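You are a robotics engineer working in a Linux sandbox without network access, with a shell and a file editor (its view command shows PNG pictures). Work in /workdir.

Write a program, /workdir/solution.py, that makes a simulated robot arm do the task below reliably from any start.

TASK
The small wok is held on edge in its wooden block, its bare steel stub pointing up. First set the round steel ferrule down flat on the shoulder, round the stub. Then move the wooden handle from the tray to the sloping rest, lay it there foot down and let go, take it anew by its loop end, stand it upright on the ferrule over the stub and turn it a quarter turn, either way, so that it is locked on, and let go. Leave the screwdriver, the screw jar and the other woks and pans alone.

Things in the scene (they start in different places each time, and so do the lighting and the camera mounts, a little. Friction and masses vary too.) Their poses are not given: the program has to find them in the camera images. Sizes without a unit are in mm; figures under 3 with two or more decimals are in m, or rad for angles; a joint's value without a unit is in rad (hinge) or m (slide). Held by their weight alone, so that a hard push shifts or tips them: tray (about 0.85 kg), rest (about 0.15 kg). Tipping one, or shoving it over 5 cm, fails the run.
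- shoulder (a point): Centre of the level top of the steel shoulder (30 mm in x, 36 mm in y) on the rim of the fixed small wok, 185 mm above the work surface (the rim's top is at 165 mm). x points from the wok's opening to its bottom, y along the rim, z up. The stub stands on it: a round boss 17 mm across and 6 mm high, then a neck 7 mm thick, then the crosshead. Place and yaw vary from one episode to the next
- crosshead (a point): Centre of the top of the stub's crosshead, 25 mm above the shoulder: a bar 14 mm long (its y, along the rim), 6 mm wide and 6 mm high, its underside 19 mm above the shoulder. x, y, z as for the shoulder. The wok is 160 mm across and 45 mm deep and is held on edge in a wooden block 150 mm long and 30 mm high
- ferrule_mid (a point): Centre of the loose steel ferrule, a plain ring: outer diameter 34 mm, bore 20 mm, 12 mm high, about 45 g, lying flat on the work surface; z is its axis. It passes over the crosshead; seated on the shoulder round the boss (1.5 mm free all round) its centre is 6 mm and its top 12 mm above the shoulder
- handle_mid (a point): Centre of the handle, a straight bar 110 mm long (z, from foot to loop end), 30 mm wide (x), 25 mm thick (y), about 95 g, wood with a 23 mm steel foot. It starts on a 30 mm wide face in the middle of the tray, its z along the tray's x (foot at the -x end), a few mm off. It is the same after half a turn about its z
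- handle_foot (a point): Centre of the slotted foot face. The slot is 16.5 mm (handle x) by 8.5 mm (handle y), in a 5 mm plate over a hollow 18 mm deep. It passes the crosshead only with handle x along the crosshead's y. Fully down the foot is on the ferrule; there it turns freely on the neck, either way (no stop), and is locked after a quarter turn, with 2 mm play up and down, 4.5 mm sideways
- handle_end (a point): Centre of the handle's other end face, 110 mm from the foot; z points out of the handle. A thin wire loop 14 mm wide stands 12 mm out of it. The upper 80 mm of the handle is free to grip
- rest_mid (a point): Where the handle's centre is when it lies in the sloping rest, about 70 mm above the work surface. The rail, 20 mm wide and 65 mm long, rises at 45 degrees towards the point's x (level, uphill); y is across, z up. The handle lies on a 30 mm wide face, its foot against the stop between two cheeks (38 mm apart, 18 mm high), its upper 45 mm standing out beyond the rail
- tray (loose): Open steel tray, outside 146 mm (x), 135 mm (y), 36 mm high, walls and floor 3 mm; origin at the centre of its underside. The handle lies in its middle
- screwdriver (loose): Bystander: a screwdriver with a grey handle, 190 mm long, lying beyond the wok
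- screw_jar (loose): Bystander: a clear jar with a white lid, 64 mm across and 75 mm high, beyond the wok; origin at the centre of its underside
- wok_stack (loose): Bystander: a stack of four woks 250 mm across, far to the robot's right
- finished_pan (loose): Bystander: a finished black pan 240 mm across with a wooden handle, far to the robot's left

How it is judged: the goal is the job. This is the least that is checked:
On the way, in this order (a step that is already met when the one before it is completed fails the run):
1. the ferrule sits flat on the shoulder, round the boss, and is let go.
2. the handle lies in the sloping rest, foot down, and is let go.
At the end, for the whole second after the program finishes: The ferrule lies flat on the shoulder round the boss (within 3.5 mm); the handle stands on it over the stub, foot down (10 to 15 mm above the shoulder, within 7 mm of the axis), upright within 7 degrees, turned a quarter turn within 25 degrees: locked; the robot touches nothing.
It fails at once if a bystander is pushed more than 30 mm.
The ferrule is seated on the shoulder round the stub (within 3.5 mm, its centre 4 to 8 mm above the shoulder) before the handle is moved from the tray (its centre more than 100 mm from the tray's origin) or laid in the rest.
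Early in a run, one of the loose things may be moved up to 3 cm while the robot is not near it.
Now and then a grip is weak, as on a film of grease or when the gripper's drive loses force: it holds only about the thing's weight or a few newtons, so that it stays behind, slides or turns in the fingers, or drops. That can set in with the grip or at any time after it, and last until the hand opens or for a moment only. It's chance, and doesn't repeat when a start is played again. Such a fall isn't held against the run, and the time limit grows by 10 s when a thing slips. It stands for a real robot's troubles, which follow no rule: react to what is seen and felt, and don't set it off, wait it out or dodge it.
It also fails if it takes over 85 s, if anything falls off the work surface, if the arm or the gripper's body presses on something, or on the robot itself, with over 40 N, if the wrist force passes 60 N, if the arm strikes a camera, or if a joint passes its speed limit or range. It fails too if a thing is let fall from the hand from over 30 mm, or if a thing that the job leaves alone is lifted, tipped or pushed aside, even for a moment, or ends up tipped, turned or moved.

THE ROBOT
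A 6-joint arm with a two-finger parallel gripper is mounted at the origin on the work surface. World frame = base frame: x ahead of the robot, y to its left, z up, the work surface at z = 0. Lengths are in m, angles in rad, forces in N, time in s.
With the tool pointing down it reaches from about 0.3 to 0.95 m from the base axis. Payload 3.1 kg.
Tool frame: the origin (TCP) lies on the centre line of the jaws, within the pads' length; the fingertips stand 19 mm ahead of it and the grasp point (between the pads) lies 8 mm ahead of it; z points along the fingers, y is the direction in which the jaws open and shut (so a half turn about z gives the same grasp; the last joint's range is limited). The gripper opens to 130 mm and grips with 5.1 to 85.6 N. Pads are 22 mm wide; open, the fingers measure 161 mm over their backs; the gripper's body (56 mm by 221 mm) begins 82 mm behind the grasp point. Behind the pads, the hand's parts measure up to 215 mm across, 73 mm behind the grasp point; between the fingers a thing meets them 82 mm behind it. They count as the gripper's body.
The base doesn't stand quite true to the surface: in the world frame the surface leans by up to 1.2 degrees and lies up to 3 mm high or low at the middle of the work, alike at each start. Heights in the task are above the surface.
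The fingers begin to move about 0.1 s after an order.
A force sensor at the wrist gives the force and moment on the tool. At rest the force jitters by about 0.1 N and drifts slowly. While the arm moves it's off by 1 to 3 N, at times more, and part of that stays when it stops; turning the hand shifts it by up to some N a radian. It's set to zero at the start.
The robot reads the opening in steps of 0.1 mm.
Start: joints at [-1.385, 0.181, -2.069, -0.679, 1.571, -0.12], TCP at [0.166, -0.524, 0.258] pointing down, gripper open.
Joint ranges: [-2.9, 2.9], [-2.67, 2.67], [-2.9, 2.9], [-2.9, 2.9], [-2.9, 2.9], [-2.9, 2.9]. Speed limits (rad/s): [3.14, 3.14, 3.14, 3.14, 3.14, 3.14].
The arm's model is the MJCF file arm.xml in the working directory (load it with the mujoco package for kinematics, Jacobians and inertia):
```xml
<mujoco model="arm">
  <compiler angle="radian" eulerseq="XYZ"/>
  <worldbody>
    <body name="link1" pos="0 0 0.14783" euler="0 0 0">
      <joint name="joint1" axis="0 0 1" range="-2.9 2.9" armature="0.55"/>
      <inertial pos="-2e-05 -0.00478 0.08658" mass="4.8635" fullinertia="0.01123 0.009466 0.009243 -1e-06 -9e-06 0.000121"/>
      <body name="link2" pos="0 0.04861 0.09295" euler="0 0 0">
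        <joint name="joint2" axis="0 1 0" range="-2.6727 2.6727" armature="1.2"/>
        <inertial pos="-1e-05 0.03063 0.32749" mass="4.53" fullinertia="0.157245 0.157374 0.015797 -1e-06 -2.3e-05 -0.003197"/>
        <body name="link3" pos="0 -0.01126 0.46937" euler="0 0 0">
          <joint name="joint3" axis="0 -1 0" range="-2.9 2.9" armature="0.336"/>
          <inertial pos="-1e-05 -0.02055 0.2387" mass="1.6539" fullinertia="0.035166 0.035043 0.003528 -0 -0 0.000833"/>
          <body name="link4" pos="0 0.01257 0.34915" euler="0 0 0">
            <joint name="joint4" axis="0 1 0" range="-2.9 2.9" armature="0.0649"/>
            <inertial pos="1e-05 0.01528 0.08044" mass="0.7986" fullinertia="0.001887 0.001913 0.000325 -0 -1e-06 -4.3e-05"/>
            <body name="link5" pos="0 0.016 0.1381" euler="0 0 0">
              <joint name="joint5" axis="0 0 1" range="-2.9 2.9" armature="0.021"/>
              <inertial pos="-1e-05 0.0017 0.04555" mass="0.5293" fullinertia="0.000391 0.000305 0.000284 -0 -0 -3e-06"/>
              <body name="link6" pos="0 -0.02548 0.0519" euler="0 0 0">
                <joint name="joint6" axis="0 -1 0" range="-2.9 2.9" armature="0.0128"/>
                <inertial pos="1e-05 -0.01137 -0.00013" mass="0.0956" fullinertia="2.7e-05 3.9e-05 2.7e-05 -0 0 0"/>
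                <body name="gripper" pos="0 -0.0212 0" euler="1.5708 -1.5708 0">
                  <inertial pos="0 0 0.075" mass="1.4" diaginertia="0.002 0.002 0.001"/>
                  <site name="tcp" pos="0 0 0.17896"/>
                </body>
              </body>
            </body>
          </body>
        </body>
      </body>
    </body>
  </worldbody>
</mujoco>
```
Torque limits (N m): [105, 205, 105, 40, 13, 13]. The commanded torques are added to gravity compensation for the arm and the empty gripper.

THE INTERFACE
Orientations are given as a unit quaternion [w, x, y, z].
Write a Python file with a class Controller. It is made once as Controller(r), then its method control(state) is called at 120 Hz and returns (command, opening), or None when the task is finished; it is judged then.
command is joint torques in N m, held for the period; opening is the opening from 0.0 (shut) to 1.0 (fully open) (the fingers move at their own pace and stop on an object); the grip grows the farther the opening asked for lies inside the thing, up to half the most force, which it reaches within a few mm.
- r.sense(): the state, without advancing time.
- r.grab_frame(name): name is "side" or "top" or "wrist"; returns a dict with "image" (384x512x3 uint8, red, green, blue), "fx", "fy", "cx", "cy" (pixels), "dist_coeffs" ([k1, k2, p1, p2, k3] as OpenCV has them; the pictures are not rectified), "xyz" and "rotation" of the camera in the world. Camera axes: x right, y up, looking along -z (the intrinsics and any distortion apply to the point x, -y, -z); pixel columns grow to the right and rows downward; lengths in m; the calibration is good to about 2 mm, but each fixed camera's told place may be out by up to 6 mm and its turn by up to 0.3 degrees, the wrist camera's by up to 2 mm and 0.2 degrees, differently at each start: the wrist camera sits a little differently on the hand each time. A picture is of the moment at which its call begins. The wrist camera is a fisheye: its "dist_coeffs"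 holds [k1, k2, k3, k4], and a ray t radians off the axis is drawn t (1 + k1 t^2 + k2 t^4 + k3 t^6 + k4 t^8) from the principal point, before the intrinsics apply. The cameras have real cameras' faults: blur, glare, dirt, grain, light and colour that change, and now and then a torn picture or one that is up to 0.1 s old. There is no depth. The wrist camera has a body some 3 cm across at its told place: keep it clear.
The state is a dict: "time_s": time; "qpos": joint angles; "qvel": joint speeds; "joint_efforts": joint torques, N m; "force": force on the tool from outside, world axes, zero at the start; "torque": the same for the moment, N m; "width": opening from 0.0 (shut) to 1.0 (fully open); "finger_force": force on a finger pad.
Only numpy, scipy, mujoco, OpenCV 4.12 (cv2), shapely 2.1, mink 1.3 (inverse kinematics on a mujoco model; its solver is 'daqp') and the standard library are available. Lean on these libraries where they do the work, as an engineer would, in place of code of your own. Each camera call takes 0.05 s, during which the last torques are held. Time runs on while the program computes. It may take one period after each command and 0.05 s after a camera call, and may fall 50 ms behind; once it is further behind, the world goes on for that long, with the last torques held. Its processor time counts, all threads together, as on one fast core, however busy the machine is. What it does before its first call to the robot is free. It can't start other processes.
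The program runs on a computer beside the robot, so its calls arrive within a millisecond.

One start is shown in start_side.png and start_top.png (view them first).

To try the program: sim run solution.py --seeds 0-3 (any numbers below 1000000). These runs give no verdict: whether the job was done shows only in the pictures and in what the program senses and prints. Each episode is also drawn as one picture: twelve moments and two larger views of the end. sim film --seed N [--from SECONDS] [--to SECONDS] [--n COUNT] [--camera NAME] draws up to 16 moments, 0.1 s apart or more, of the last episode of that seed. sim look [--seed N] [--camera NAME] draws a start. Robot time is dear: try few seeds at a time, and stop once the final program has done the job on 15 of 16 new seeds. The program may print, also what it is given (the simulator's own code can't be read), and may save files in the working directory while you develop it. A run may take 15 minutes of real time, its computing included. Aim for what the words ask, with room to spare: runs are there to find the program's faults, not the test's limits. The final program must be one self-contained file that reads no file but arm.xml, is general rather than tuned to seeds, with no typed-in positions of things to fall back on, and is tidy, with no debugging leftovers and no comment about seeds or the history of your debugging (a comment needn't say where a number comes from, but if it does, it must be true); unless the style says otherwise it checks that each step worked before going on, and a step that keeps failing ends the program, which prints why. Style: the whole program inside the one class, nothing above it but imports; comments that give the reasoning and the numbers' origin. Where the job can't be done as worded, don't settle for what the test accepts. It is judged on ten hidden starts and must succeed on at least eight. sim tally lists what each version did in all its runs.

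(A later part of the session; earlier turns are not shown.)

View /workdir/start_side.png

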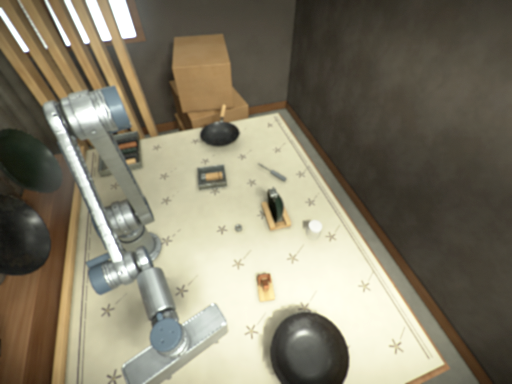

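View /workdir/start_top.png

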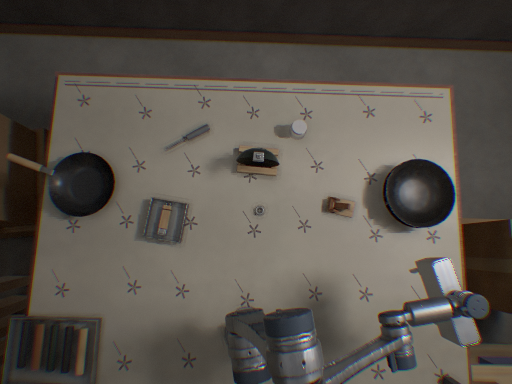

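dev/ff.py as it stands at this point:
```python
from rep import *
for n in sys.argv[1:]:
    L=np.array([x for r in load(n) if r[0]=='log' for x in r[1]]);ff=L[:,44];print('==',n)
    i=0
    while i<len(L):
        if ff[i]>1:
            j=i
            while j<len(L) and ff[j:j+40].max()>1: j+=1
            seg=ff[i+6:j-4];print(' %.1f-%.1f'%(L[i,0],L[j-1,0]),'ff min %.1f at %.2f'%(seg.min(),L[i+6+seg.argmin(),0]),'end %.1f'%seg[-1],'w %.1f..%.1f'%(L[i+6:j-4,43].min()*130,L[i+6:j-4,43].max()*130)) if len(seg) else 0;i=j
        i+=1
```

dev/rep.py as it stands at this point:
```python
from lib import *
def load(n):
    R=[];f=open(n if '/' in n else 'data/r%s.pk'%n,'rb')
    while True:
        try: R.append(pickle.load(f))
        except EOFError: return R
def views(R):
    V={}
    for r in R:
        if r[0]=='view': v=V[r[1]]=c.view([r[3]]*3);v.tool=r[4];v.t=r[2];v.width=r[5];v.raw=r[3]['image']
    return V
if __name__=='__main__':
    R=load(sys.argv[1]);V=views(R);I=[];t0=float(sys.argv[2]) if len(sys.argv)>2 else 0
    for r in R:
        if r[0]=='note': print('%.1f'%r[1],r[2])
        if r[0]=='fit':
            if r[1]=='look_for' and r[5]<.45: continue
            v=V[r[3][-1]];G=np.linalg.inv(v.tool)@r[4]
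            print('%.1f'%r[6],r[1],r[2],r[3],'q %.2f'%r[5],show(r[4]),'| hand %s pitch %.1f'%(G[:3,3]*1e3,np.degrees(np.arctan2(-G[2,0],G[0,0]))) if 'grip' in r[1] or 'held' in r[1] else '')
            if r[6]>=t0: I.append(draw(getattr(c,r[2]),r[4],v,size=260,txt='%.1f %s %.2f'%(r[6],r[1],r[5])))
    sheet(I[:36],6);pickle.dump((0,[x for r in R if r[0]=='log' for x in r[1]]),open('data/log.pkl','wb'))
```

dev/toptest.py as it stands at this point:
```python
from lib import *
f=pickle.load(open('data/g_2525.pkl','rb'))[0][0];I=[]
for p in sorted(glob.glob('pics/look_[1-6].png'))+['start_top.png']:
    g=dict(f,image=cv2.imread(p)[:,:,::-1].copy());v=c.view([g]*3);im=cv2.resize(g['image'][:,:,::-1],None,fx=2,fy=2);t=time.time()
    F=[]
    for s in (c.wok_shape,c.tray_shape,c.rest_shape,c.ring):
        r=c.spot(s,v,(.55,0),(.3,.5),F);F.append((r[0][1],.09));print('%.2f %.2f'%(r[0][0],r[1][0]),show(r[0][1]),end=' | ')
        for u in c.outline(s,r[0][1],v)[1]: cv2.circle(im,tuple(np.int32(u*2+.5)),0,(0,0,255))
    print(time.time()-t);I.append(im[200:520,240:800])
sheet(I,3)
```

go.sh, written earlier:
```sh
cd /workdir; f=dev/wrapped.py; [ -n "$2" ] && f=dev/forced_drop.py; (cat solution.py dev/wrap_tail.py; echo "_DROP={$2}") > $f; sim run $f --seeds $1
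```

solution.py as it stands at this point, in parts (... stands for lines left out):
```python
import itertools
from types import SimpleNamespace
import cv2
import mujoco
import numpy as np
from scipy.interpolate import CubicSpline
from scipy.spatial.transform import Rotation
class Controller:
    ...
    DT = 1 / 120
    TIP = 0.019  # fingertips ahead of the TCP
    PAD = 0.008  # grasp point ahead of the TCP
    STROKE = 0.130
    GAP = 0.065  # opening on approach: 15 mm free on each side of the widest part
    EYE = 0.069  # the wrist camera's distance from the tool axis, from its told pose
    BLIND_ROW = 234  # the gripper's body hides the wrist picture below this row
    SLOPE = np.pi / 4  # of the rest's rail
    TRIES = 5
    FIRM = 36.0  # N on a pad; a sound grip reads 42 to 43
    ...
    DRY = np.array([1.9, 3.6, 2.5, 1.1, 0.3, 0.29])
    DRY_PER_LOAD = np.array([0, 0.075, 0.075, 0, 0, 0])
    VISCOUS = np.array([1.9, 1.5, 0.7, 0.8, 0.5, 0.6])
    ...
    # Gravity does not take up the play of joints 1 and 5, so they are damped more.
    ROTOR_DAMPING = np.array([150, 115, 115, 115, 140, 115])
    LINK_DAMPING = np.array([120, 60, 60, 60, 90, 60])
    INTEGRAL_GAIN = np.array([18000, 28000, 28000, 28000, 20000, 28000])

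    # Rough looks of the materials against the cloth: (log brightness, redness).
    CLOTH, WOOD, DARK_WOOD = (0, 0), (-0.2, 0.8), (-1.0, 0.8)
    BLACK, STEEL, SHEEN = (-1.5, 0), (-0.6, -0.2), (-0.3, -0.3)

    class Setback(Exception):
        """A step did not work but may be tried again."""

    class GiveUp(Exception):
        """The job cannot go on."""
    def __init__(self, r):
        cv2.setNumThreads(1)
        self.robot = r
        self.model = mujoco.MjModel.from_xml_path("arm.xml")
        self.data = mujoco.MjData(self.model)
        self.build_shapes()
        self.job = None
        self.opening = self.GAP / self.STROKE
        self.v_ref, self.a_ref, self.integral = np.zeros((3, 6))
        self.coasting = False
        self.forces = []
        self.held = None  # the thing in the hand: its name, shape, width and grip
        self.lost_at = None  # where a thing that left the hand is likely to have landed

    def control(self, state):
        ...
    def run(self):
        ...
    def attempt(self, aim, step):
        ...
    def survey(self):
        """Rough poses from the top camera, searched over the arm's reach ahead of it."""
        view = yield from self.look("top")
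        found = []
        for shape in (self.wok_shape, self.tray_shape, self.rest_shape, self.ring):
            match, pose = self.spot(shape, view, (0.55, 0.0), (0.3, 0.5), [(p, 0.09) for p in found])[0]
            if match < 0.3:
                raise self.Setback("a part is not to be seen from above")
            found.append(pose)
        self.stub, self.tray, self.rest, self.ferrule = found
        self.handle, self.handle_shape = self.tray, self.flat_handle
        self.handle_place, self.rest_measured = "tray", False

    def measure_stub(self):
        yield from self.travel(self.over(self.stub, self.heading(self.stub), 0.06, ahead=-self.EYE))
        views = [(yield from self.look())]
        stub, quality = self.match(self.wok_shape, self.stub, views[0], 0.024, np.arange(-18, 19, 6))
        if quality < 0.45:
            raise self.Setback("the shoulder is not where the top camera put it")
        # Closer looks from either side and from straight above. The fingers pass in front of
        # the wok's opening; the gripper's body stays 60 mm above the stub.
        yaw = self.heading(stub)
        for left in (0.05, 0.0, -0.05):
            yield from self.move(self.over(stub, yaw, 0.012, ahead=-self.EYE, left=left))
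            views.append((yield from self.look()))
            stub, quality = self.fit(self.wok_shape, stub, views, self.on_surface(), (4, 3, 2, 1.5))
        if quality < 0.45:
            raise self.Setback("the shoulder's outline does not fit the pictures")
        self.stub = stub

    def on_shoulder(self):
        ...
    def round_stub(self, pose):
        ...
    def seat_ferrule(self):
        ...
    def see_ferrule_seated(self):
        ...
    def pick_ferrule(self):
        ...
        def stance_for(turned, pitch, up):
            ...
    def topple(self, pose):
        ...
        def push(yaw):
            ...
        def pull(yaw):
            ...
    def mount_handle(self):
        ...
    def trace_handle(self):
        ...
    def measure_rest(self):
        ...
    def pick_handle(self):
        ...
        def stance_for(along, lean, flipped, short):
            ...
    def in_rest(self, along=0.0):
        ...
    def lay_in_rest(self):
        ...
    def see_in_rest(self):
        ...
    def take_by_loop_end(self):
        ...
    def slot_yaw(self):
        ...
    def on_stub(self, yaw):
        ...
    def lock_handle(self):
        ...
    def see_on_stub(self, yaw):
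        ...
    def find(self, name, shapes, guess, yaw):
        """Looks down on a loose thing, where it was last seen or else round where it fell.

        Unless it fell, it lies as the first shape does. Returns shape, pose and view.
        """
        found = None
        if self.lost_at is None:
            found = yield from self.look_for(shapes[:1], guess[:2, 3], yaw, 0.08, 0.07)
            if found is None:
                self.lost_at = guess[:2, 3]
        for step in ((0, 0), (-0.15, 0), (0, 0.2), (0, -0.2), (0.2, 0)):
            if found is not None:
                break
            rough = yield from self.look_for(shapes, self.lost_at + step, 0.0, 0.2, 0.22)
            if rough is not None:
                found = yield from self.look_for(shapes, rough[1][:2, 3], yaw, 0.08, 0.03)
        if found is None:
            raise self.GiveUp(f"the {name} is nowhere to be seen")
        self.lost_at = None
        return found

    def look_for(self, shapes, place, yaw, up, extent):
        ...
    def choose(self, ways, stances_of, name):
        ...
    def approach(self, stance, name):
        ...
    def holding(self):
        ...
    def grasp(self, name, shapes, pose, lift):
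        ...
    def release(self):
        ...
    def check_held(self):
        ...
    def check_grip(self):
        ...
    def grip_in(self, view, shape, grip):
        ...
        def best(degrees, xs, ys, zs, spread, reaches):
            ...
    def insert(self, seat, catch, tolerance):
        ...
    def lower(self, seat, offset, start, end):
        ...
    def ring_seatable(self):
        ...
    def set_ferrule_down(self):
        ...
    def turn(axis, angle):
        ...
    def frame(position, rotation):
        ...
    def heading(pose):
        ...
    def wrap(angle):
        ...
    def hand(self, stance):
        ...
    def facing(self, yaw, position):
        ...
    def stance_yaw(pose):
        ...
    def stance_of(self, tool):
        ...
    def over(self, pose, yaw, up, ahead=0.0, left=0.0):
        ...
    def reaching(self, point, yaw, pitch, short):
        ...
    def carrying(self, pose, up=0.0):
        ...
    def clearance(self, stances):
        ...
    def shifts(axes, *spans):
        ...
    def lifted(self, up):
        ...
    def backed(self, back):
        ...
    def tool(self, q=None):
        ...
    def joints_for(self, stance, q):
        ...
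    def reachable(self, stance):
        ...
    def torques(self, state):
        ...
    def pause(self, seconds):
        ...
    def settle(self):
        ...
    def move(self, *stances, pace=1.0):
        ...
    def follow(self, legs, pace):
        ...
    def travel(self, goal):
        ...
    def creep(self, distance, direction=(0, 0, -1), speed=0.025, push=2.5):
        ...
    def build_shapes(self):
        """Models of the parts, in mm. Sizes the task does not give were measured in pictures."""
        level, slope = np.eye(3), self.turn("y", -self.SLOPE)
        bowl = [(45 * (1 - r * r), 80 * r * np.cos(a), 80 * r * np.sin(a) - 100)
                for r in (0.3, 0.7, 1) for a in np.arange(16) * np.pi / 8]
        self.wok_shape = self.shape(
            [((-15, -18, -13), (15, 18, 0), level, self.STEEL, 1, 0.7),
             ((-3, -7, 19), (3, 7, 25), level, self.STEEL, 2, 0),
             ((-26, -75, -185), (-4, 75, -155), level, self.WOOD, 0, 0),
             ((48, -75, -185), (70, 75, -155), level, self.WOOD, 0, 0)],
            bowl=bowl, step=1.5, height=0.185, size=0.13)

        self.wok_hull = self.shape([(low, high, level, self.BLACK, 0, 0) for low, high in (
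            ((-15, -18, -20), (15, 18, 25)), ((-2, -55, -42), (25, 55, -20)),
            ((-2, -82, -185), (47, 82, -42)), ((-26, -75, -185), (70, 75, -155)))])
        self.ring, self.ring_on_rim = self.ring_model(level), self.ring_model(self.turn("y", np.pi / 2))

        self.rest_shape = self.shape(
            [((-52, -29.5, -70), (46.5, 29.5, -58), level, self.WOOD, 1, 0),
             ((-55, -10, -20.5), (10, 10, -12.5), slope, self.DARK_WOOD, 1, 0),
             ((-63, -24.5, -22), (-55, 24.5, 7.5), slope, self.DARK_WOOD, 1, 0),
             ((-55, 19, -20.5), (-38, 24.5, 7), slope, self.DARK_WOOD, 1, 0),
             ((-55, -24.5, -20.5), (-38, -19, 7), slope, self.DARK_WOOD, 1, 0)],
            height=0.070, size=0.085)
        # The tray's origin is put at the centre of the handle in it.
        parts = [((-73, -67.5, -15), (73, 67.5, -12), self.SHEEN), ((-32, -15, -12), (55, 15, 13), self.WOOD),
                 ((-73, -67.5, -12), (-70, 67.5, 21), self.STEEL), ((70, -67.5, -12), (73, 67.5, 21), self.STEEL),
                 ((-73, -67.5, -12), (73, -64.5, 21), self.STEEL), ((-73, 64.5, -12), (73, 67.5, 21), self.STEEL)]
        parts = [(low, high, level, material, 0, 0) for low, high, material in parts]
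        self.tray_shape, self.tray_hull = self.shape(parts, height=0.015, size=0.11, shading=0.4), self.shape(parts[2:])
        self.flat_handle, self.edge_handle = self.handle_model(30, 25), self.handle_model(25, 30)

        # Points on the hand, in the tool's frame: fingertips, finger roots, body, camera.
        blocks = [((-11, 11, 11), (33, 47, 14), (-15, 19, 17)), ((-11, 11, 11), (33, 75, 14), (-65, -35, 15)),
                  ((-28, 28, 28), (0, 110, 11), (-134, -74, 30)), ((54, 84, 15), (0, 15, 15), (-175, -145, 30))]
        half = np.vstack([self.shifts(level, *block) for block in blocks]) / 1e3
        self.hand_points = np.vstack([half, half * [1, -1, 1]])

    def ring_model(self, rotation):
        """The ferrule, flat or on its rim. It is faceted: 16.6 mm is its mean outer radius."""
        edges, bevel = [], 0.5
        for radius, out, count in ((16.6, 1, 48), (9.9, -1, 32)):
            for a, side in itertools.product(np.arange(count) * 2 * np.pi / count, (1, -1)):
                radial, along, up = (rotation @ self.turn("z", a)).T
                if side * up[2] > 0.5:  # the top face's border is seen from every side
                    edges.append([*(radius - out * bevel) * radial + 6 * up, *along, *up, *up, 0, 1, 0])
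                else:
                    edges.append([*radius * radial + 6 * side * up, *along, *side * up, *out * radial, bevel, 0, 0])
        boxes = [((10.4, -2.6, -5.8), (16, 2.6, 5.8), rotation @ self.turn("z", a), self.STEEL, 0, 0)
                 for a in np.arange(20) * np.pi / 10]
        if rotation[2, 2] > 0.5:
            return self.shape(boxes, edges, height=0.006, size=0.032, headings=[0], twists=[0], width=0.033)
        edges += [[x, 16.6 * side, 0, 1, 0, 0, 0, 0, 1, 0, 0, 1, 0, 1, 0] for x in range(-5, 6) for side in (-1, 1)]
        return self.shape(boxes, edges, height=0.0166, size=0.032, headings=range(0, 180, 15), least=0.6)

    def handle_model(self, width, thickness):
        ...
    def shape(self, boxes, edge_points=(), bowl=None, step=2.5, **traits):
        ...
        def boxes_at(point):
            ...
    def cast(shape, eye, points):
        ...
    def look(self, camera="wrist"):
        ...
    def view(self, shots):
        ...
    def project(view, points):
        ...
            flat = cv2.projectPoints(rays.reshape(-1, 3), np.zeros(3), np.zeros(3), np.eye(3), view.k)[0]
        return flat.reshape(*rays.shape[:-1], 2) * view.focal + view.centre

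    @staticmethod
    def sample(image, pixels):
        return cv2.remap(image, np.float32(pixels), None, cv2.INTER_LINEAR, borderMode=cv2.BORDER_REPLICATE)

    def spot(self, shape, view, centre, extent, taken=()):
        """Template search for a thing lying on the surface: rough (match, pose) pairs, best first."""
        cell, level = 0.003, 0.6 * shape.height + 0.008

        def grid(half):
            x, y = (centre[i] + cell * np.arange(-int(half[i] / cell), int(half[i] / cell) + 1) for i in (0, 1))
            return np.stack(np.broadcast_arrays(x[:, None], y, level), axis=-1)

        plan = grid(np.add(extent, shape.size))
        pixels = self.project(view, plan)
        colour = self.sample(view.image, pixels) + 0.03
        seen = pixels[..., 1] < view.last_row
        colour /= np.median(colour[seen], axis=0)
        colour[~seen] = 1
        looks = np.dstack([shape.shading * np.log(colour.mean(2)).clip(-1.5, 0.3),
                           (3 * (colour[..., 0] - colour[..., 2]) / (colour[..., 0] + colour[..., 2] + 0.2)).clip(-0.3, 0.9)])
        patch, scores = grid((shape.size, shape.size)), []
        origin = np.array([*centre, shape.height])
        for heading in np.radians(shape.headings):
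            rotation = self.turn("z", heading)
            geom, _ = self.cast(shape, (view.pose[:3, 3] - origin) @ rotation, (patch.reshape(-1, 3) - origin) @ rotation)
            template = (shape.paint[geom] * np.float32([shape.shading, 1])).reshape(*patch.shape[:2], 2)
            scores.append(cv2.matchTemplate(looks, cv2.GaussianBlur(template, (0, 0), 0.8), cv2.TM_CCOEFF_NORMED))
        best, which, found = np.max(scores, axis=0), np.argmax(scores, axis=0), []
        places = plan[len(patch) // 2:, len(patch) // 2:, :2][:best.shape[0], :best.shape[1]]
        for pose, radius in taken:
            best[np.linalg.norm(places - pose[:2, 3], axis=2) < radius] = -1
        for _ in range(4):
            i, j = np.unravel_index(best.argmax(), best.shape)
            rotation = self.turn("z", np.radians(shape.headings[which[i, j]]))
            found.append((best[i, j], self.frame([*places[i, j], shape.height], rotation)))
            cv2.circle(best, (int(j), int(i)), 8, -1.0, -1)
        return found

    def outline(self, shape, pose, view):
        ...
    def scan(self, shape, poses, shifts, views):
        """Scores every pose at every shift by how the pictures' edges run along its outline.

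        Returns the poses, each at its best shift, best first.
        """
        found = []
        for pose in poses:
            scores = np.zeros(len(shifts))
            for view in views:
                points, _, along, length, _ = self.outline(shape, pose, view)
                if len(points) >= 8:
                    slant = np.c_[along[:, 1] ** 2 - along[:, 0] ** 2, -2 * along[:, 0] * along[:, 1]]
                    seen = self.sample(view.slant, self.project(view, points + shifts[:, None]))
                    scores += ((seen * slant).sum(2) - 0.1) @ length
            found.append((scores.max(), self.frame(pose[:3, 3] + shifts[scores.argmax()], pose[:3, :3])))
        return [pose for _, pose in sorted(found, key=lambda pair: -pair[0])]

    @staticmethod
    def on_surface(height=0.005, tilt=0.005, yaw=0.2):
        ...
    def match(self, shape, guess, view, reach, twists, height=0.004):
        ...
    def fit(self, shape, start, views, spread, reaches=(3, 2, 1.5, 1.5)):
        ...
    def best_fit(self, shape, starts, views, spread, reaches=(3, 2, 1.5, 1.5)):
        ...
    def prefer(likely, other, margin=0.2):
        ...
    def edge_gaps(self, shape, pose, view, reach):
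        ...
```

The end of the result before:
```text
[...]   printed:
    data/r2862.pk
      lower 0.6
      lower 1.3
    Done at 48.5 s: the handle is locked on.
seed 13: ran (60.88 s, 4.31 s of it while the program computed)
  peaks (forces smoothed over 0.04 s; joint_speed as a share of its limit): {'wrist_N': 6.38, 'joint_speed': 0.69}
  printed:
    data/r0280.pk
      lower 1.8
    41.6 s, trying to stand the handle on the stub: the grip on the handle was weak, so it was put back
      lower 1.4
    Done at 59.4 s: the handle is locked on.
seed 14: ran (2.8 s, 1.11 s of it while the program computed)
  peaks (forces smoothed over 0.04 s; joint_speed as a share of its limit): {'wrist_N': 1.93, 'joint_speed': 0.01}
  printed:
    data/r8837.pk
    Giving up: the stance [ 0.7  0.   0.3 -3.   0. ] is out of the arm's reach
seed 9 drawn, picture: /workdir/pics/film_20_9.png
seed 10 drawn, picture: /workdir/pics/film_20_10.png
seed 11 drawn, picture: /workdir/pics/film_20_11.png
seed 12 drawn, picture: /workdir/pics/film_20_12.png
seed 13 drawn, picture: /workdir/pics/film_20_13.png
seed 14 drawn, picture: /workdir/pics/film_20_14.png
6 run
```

```bash
cd /workdir; python dev/ff.py 4188 9978 9558 2862 0280 | grep -v 64.9; python dev/rep.py 0280 33 | tail -n 22|cut -c1-160; python - <<'E'
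import sys;sys.path.insert(0,'dev')
from rep import *
I=[]
for n in '8837 4188 9978 9558 2862 0280 2066 0227 7690 2114 4306 3952 8902 7151'.split():
    v=views(load(n)[:1])[0];F=[];im=cv2.resize(v.raw[:,:,::-1],None,fx=2,fy=2)
    for s in (c.wok_shape,c.tray_shape,c.rest_shape,c.ring):
        r=c.spot(s,v,(.55,0),(.3,.5),F);F.append((r[0][1],.09));print('%.2f %.2f'%(r[0][0],r[1][0]),r[0][1][:2,3]*1e3,'%.0f %.0f'%(np.degrees(c.heading(r[0][1])),np.degrees(c.heading(r[1][1]))),end=' | ')
    print(n);I.append(im[220:500,260:780])
sheet(I[:9],3,'p.png')
E
```

View /workdir/p.png

View /workdir/m.png

```text
== 4188
 10.6-16.5 ff min 42.8 at 16.29 end 42.8 w 33.0..33.0
 27.6-35.0 ff min 42.5 at 34.75 end 42.5 w 29.7..29.7
 40.7-50.6 ff min 6.1 at 40.92 end 42.8 w 29.7..29.9
== 9978
 10.4-16.4 ff min 42.8 at 13.86 end 42.8 w 32.2..32.2
 26.4-33.5 ff min 42.7 at 29.01 end 42.7 w 29.7..29.7
 39.5-49.4 ff min 42.5 at 42.46 end 42.6 w 29.7..29.7
== 9558
 10.4-16.4 ff min 42.8 at 12.69 end 42.8 w 33.0..33.0
 26.6-33.2 ff min 42.5 at 33.01 end 42.5 w 29.7..29.7
 38.7-47.4 ff min 42.4 at 44.67 end 42.4 w 29.7..29.7
== 2862
 10.3-15.8 ff min 42.8 at 13.26 end 42.8 w 32.1..32.1
 24.8-31.4 ff min 42.7 at 27.31 end 42.7 w 29.7..29.7
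 37.0-45.7 ff min 42.6 at 39.55 end 42.7 w 29.7..29.7
== 0280
 10.2-16.5 ff min 42.8 at 13.04 end 42.8 w 32.3..32.3
 25.7-32.2 ff min 42.6 at 32.08 end 42.6 w 29.7..29.7
 38.6-40.9 ff min 26.8 at 40.72 end 26.8 w 29.7..29.9
 47.6-56.6 ff min 42.4 at 53.90 end 42.4 w 29.9..29.9
23.9 pick_handle flat_handle [13, 14] q 0.84 [382.5 320.5   7. ] [ -0.   -0.2 -28.8] 
25.4 creep approach False went 11.1 at [378.2 322.8  19.9]
26.4 check_grip flat_handle [15] q 0.72 [381.2 319.5  51.9] [  0.   -0.9 -28.8] | hand [ 9.4  1.5 10.1] pitch 25.8
29.3 check_grip flat_handle [16] q 0.80 [ 393.2 -232.9  104.3] [  -0.2  -46.2 -102.6] | hand [9.8 1.9 9.7] pitch 26.8
29.3 lay_in_rest rest_shape [16] q 0.71 [ 455.1 -277.1   73.8] [   0.    -0.3 -102.7] 
32.1 creep lay_in_rest True went 14.9 at [ 459.6 -267.2   77.6]
34.7 see_in_rest flat_handle [17] q 0.76 [ 453.5 -279.4   72.9] [   0.4  -45.2 -103.6] 
34.7 see_in_rest flat_handle [17, 18] q 0.68 [ 453.8 -279.5   72.6] [   1.2  -45.4 -104.1] 
34.7 see_in_rest flat_handle [17, 18] q 0.74 [ 453.9 -278.    72.8] [   0.7  -43.1 -103.5] 
38.4 creep approach False went 8.6 at [ 448.  -302.4   96.6]
39.3 check_grip flat_handle [19] q 0.83 [ 451.3 -278.4  106.7] [  -0.1  -44.1 -103.3] | hand [ 0.5  2.4 34.7] pitch 89.1
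40.8 creep grasp False went 35.2 at [ 448.1 -302.4   96.3]
43.8 see_in_rest flat_handle [20] q 0.66 [ 451.  -278.6   74. ] [   0.4  -45.2 -103.7] 
43.8 see_in_rest flat_handle [20, 21] q 0.74 [ 451.2 -277.7   73.9] [   1.1  -44.2 -104.1] 
43.8 see_in_rest flat_handle [20, 21] q 0.73 [ 451.5 -277.2   72.5] [   1.6  -43.1 -104.2] 
47.4 creep approach False went 8.6 at [ 445.3 -301.6   98.1]
48.5 check_grip flat_handle [22] q 0.80 [ 449.3 -278.6  107.6] [   0.5  -43.6 -104.9] | hand [ 1.3  1.7 34.8] pitch 88.6
51.3 check_grip flat_handle [23] q 0.58 [551.1  77.  281.3] [ 77.1 -89.3 -85.7] | hand [ 1.5  2.4 34.8] pitch 88.5
54.0 creep lower True went 29.6 at [628.4  67.9 286.5]
54.0 lower [0. 0. 0.] short 1.4
56.5 creep lock_handle True went 0.8 at [628.9  65.2 286.5]
59.4 see_on_stub flat_handle [24, 25] q 0.75 [630.3  70.7 251.5] [-67.1 -89.5 146. ] 
0.67 0.62 [631.  30.] -170 20 | 0.78 0.67 [439. 309.] 10 -170 | 0.76 0.69 [ 406. -276.] -140 30 | 0.75 0.46 [421.  36.] 0 0 | 8837
0.84 0.75 [637.  12.] 10 -160 | 0.56 0.51 [457. 324.] 30 -150 | 0.87 0.75 [ 385. -294.] -140 50 | 0.72 0.46 [439.  39.] 0 0 | 4188
0.79 0.69 [637.   0.] -10 180 | 0.78 0.67 [430. 282.] 20 -160 | 0.86 0.76 [ 409. -255.] -130 60 | 0.73 0.46 [427.  45.] 0 0 | 9978
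0.76 0.62 [586.  30.] -20 150 | 0.80 0.65 [385. 318.] -20 160 | 0.77 0.68 [ 442. -279.] -110 60 | 0.54 0.52 [433.   0.] 0 0 | 9558
0.80 0.68 [598.  81.] -10 160 | 0.79 0.67 [412. 279.] -20 160 | 0.83 0.74 [ 445. -252.] -110 60 | 0.71 0.48 [439.  96.] 0 0 | 2862
0.78 0.71 [637.  66.] -10 180 | 0.54 0.50 [391. 318.] -30 80 | 0.87 0.74 [ 451. -252.] -100 70 | 0.70 0.47 [445. -81.] 0 0 | 0280
0.76 0.64 [601.  78.] 10 180 | 0.86 0.74 [466. 282.] -10 170 | 0.87 0.78 [ 385. -294.] -130 50 | 0.63 0.49 [430.  21.] 0 0 | 2066
0.84 0.74 [607.  12.] -20 170 | 0.59 0.52 [448. 312.] -20 50 | 0.86 0.74 [ 403. -279.] -130 40 | 0.72 0.46 [466.  33.] 0 0 | 0227
0.79 0.71 [625.  60.] -10 180 | 0.57 0.53 [391. 297.] -20 50 | 0.84 0.72 [ 379. -252.] -130 50 | 0.76 0.53 [436.  -3.] 0 0 | 7690
0.71 0.64 [613.  66.] -10 180 | 0.78 0.70 [406. 315.] 20 -160 | 0.82 0.71 [ 433. -294.] -130 40 | 0.63 0.47 [454.  54.] 0 0 | 2114
0.75 0.67 [589.   0.] 0 180 | 0.60 0.51 [388. 291.] -20 130 | 0.83 0.70 [ 430. -327.] -120 50 | 0.78 0.47 [427.  21.] 0 0 | 4306
0.82 0.71 [628.  30.] -20 160 | 0.87 0.71 [439. 291.] -20 160 | 0.88 0.78 [ 436. -285.] -120 60 | 0.75 0.53 [454.  84.] 0 0 | 3952
0.82 0.69 [610.  12.] -10 180 | 0.83 0.73 [475. 312.] -10 170 | 0.88 0.77 [ 430. -321.] -100 80 | 0.56 0.50 [415. -63.] 0 0 | 8902
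0.80 0.70 [607.  84.] 20 -150 | 0.77 0.69 [406. 306.] -10 170 | 0.84 0.74 [ 415. -318.] -120 60 | 0.76 0.51 [424. -12.] 0 0 | 7151
```

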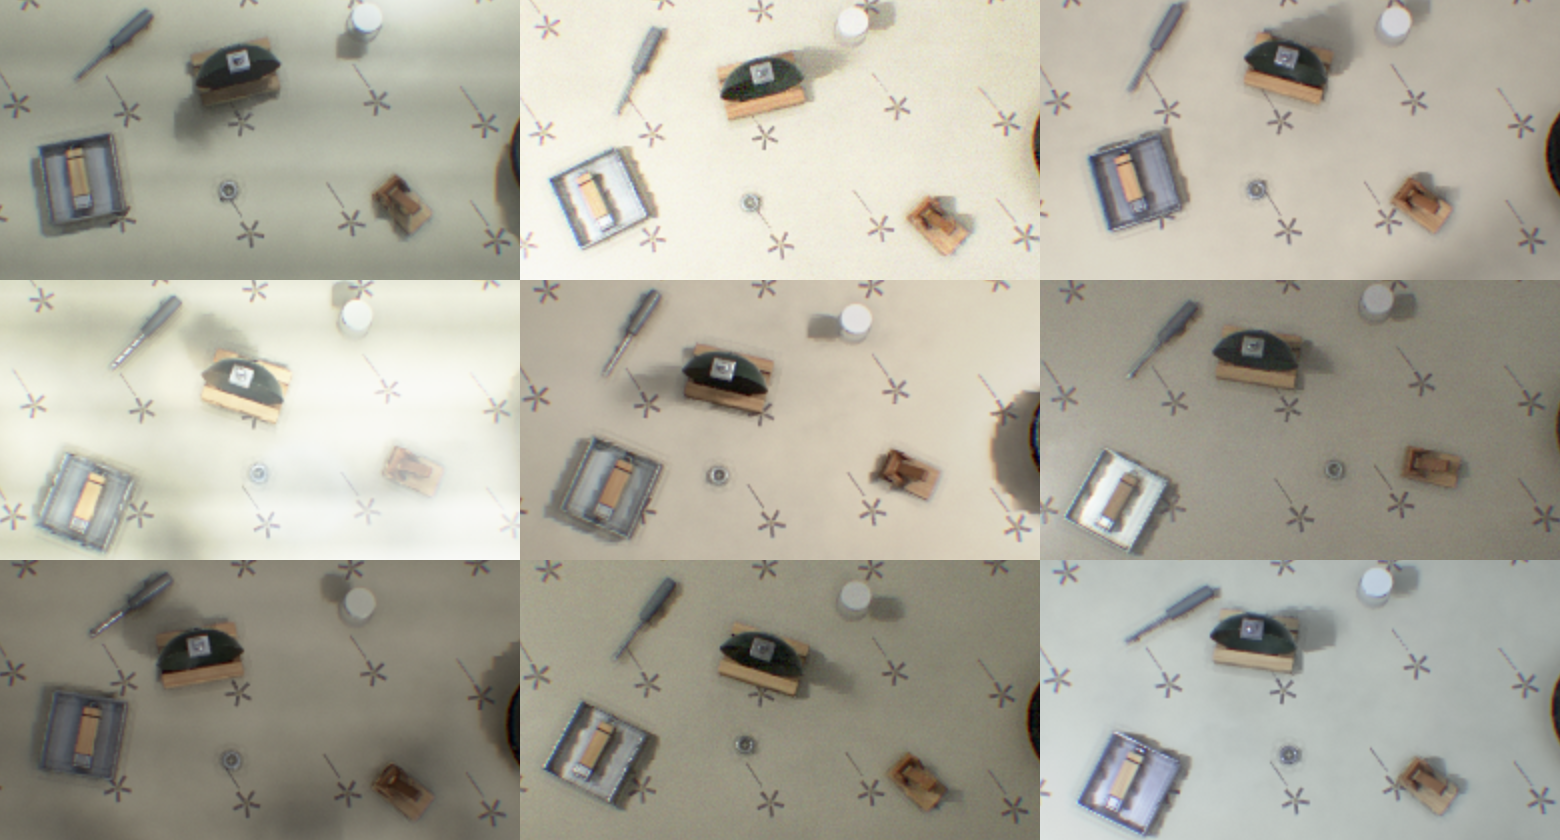

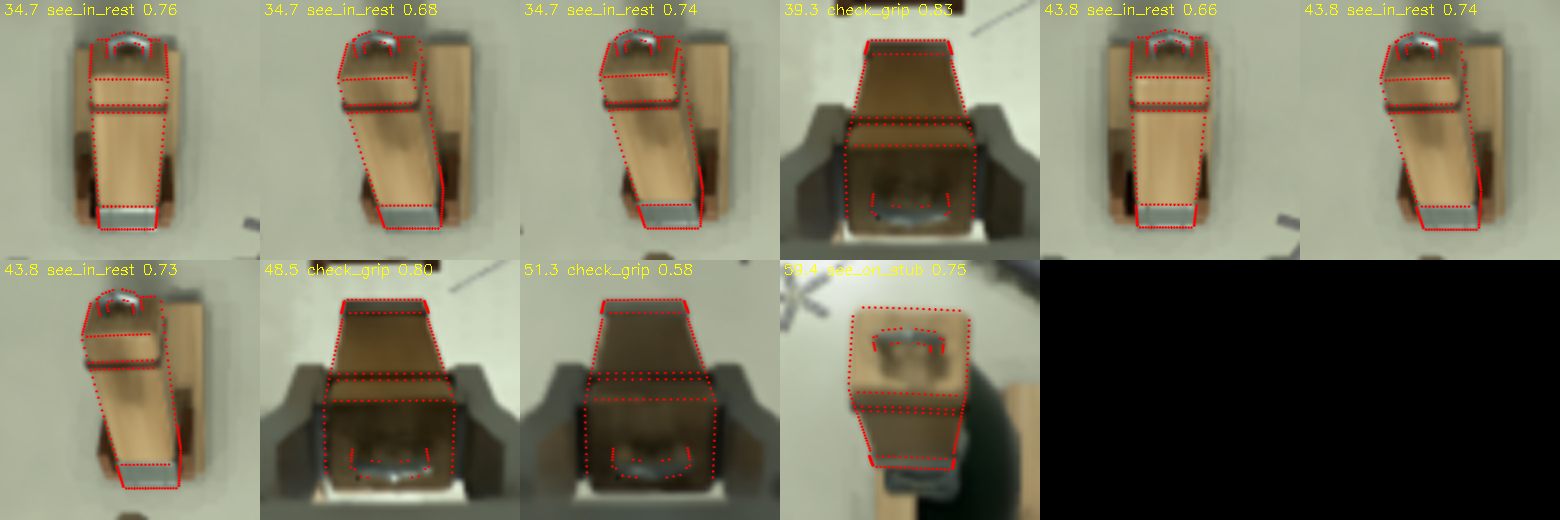

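```bash
cd /workdir; cat > dev/toptest.py <<'E'
from rep import *
np.set_printoptions(precision=2)
VS=[views(load(n)[:1])[0] for n in '8837 4188 9978 9558 2862 0280 2066 0227 7690 2114 4306 3952 8902 7151'.split()]
f=pickle.load(open('data/g_2525.pkl','rb'))[0][0]
VS+=[c.view([dict(f,image=cv2.imread(p)[:,:,::-1].copy())]*3) for p in ['pics/look_6.png','start_top.png']]
c.wok_shape.headings=range(-80,81,10)
T=[]
for v in VS:
    F=[]
    for s in (c.wok_shape,c.tray_shape,c.rest_shape,c.ring): F.append((c.spot(s,v,(.55,0),(.3,.5),F)[0][1],.09))
    T.append([F[0],F[2],F[1],F[3]])
def test(k,s,name):
    M=[];W=[]
    for v,F in zip(VS,T):
        a=c.spot(s,v,(.55,0),(.3,.5),F[:k])[0];b=c.spot(s,v,(.55,0),(.3,.5),F[:k]+[(F[k][0],.06)])[0];M.append(a[0]-b[0]);W.append(b[1][:2,3])
    print(name,np.array(M),'min %.2f'%min(M))
    if k==3 and s.shading==1: print(np.array(W).T)
test(0,c.wok_shape,'wok');test(1,c.rest_shape,'rest')
for sh in (0,.2,.4): c.tray_shape.shading=sh;test(2,c.tray_shape,'tray %g'%sh)
for sh in (1,.5,.25): c.ring.shading=sh;test(3,c.ring,'ring %g'%sh)
E
python dev/toptest.py
```

```text
wok [0.1  0.32 0.24 0.15 0.25 0.22 0.2  0.32 0.22 0.17 0.24 0.29 0.37 0.29 0.37 0.3 ] min 0.10
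rest [0.22 0.29 0.4  0.25 0.29 0.34 0.4  0.36 0.35 0.29 0.3  0.37 0.37 0.35 0.35 0.32] min 0.22
tray 0 [0.41 0.07 0.43 0.38 0.43 0.29 0.47 0.18 0.29 0.41 0.06 0.49 0.45 0.43 0.44 0.39] min 0.06
tray 0.2 [0.41 0.08 0.42 0.39 0.43 0.29 0.47 0.17 0.29 0.42 0.06 0.49 0.45 0.42 0.44 0.39] min 0.06
tray 0.4 [0.39 0.1  0.4  0.4  0.43 0.26 0.47 0.15 0.28 0.4  0.08 0.49 0.45 0.4  0.45 0.41] min 0.08
ring 1 [0.29 0.26 0.27 0.02 0.23 0.24 0.14 0.26 0.23 0.16 0.31 0.22 0.05 0.25 0.02 0.25] min 0.02
[[ 0.28  0.77  0.76  0.31  0.72  0.76  0.45  0.77  0.53  0.27  0.35  0.75  0.76  0.78  0.77  0.75]
 [ 0.24  0.21  0.22  0.16  0.26  0.2   0.14  0.19 -0.15 -0.31 -0.01  0.19  0.16  0.2   0.17  0.2 ]]
ring 0.5 [0.26 0.25 0.34 0.08 0.24 0.24 0.26 0.28 0.34 0.19 0.31 0.3  0.12 0.29 0.03 0.25] min 0.03
ring 0.25 [0.3  0.25 0.39 0.14 0.21 0.23 0.35 0.31 0.4  0.26 0.36 0.34 0.21 0.35 0.07 0.24] min 0.07
```

```bash
cd /workdir; cat >> dev/toptest.py <<'E'
for sh,col in ((.4,(-.3,-.15)),(.4,(-.1,-.1)),(.6,(0,-.1))): c.tray_shape.shading=sh;c.tray_shape.paint[0]=col;test(2,c.tray_shape,'tray %g %s'%(sh,col))
for sh,col in ((.35,(-.6,-.2)),(.2,(-.6,-.2)),(.1,(-.6,-.2))): c.ring.shading=sh;test(3,c.ring,'ring %g %s'%(sh,col))
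E
python dev/toptest.py | tail -6
```

```text
tray 0.4 (-0.3, -0.15) [0.38 0.11 0.4  0.38 0.4  0.22 0.45 0.15 0.27 0.4  0.08 0.45 0.44 0.39 0.44 0.4 ] min 0.08
tray 0.4 (-0.1, -0.1) [0.36 0.12 0.38 0.35 0.37 0.25 0.42 0.17 0.26 0.39 0.05 0.41 0.42 0.37 0.43 0.37] min 0.05
tray 0.6 (0, -0.1) [0.34 0.17 0.32 0.34 0.36 0.29 0.4  0.17 0.23 0.37 0.05 0.37 0.39 0.33 0.41 0.34] min 0.05
ring 0.35 (-0.6, -0.2) [0.27 0.26 0.37 0.11 0.19 0.24 0.31 0.3  0.39 0.22 0.36 0.32 0.17 0.33 0.05 0.24] min 0.05
ring 0.2 (-0.6, -0.2) [0.33 0.26 0.39 0.16 0.24 0.23 0.37 0.31 0.41 0.29 0.36 0.34 0.22 0.36 0.07 0.25] min 0.07
ring 0.1 (-0.6, -0.2) [0.38 0.27 0.4  0.19 0.26 0.24 0.4  0.32 0.38 0.35 0.37 0.35 0.26 0.38 0.09 0.31] min 0.09
```

```bash
cd /workdir; python - <<'E'
exec(open('dev/ed.py').read())
between("        found = []\n        for shape in (self.wok_shape","    def measure_stub",'''        found = []
        for name, shape in (("wok", self.wok_shape), ("rest", self.rest_shape),
                            ("handle", self.tray_shape), ("ferrule", self.ring)):
            (likeness, pose), *others = self.spot(shape, view, (0.55, 0.0), (0.3, 0.5), [(p, 0.09) for p in found], 6)
            if likeness < 0.3:
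                raise self.Setback(f"the {name} is not to be seen from above")
            found.append(pose)
            self.runners_up[name] = [other[:2, 3] for nearly, other in others if nearly > likeness - 0.1
                                     and np.linalg.norm(other[:2, 3] - pose[:2, 3]) > 0.07]
        self.stub, self.rest, self.tray, self.ferrule = found
        self.handle, self.handle_shape = self.tray, self.flat_handle
        self.handle_place, self.rest_measured = "tray", False

''')
rep("        self.lost_at = None  # where","        self.runners_up = {}  # by name: other places where the top camera may have seen a thing\n        self.lost_at = None  # where")
rep('''            found = yield from self.look_for(shapes[:1], guess[:2, 3], yaw, 0.08, 0.07)
            if found is None:
                self.lost_at = guess[:2, 3]
''','''            self.lost_at = guess[:2, 3]
            for place in [guess[:2, 3], *self.runners_up.pop(name, [])]:
                found = found or (yield from self.look_for(shapes[:1], place, yaw, 0.08, 0.07))
''')
rep("extent, taken=()):","extent, taken, count=4):");rep("        for _ in range(4):\n            i, j","        for _ in range(count):\n            i, j")
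rep("bowl=bowl, step=1.5, height=0.185, size=0.13)","bowl=bowl, step=1.5, height=0.185, size=0.13, headings=range(-80, 81, 10))")
rep("        self.wok_shape = self.shape(\n","        # The stub is the same after half a turn, so only headings away from the robot are searched.\n        self.wok_shape = self.shape(\n")
rep("views[0], 0.024, np.arange(-18, 19, 6))","views[0], 0.032, range(-18, 19, 6))")
rep("headings=[0], twists=[0], width=0.033)","shading=0.25, headings=[0], twists=[0], width=0.033)")
rep("size=0.032, headings=range(0, 180, 15)","size=0.032, shading=0.4, headings=range(0, 180, 15)")
rep("(-0.3, -0.3)","(-0.3, -0.2)")
save()
E
bash dev/go.sh 14 "1:2.2"; bash dev/go.sh 15 "2:2.7";  bash dev/go.sh 16 "3:2.8"
```

```text
seed 14: ran (61.85 s, 3.29 s of it while the program computed)
  peaks (forces smoothed over 0.04 s; joint_speed as a share of its limit): {'wrist_N': 7.09, 'joint_speed': 0.67}
  printed:
    data/r8837.pk
    13.0 s, trying to seat the ferrule: the ferrule slipped out of the hand
      lower 2.5
      lower 2.4
    Done at 60.4 s: the handle is locked on.
seed 14 drawn, picture: /workdir/pics/film_21_14.png
1 run
seed 15: ran (73.56 s, 3.58 s of it while the program computed)
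  peaks (forces smoothed over 0.04 s; joint_speed as a share of its limit): {'wrist_N': 8.05, 'joint_speed': 0.69}
  printed:
    data/r3516.pk
      lower 3.7
    18.8 s, trying to seat the ferrule: the ferrule is not seen flat on the shoulder
    24.3 s, trying to seat the ferrule: the ferrule slipped out of the hand
      lower 5.8
      lower 30.6
      lower 0.3
      lower 3.7
    Done at 72.0 s: the handle is locked on.
seed 15 drawn, picture: /workdir/pics/film_22_15.png
1 run
seed 16: ran (84.33 s, 5.22 s of it while the program computed)
  peaks (forces smoothed over 0.04 s; joint_speed as a share of its limit): {'wrist_N': 7.91, 'joint_speed': 0.68}
  printed:
    data/r7973.pk
      lower 0.7
    43.3 s, trying to stand the handle on the stub: the handle slipped out of the hand
      lower 11.1
      lower 11.4
      lower 12.8
      lower 12.7
      lower 12.9
      lower 0.1
    Done at 82.9 s: the handle is locked on.
seed 16 drawn, picture: /workdir/pics/film_23_16.png
1 run
```

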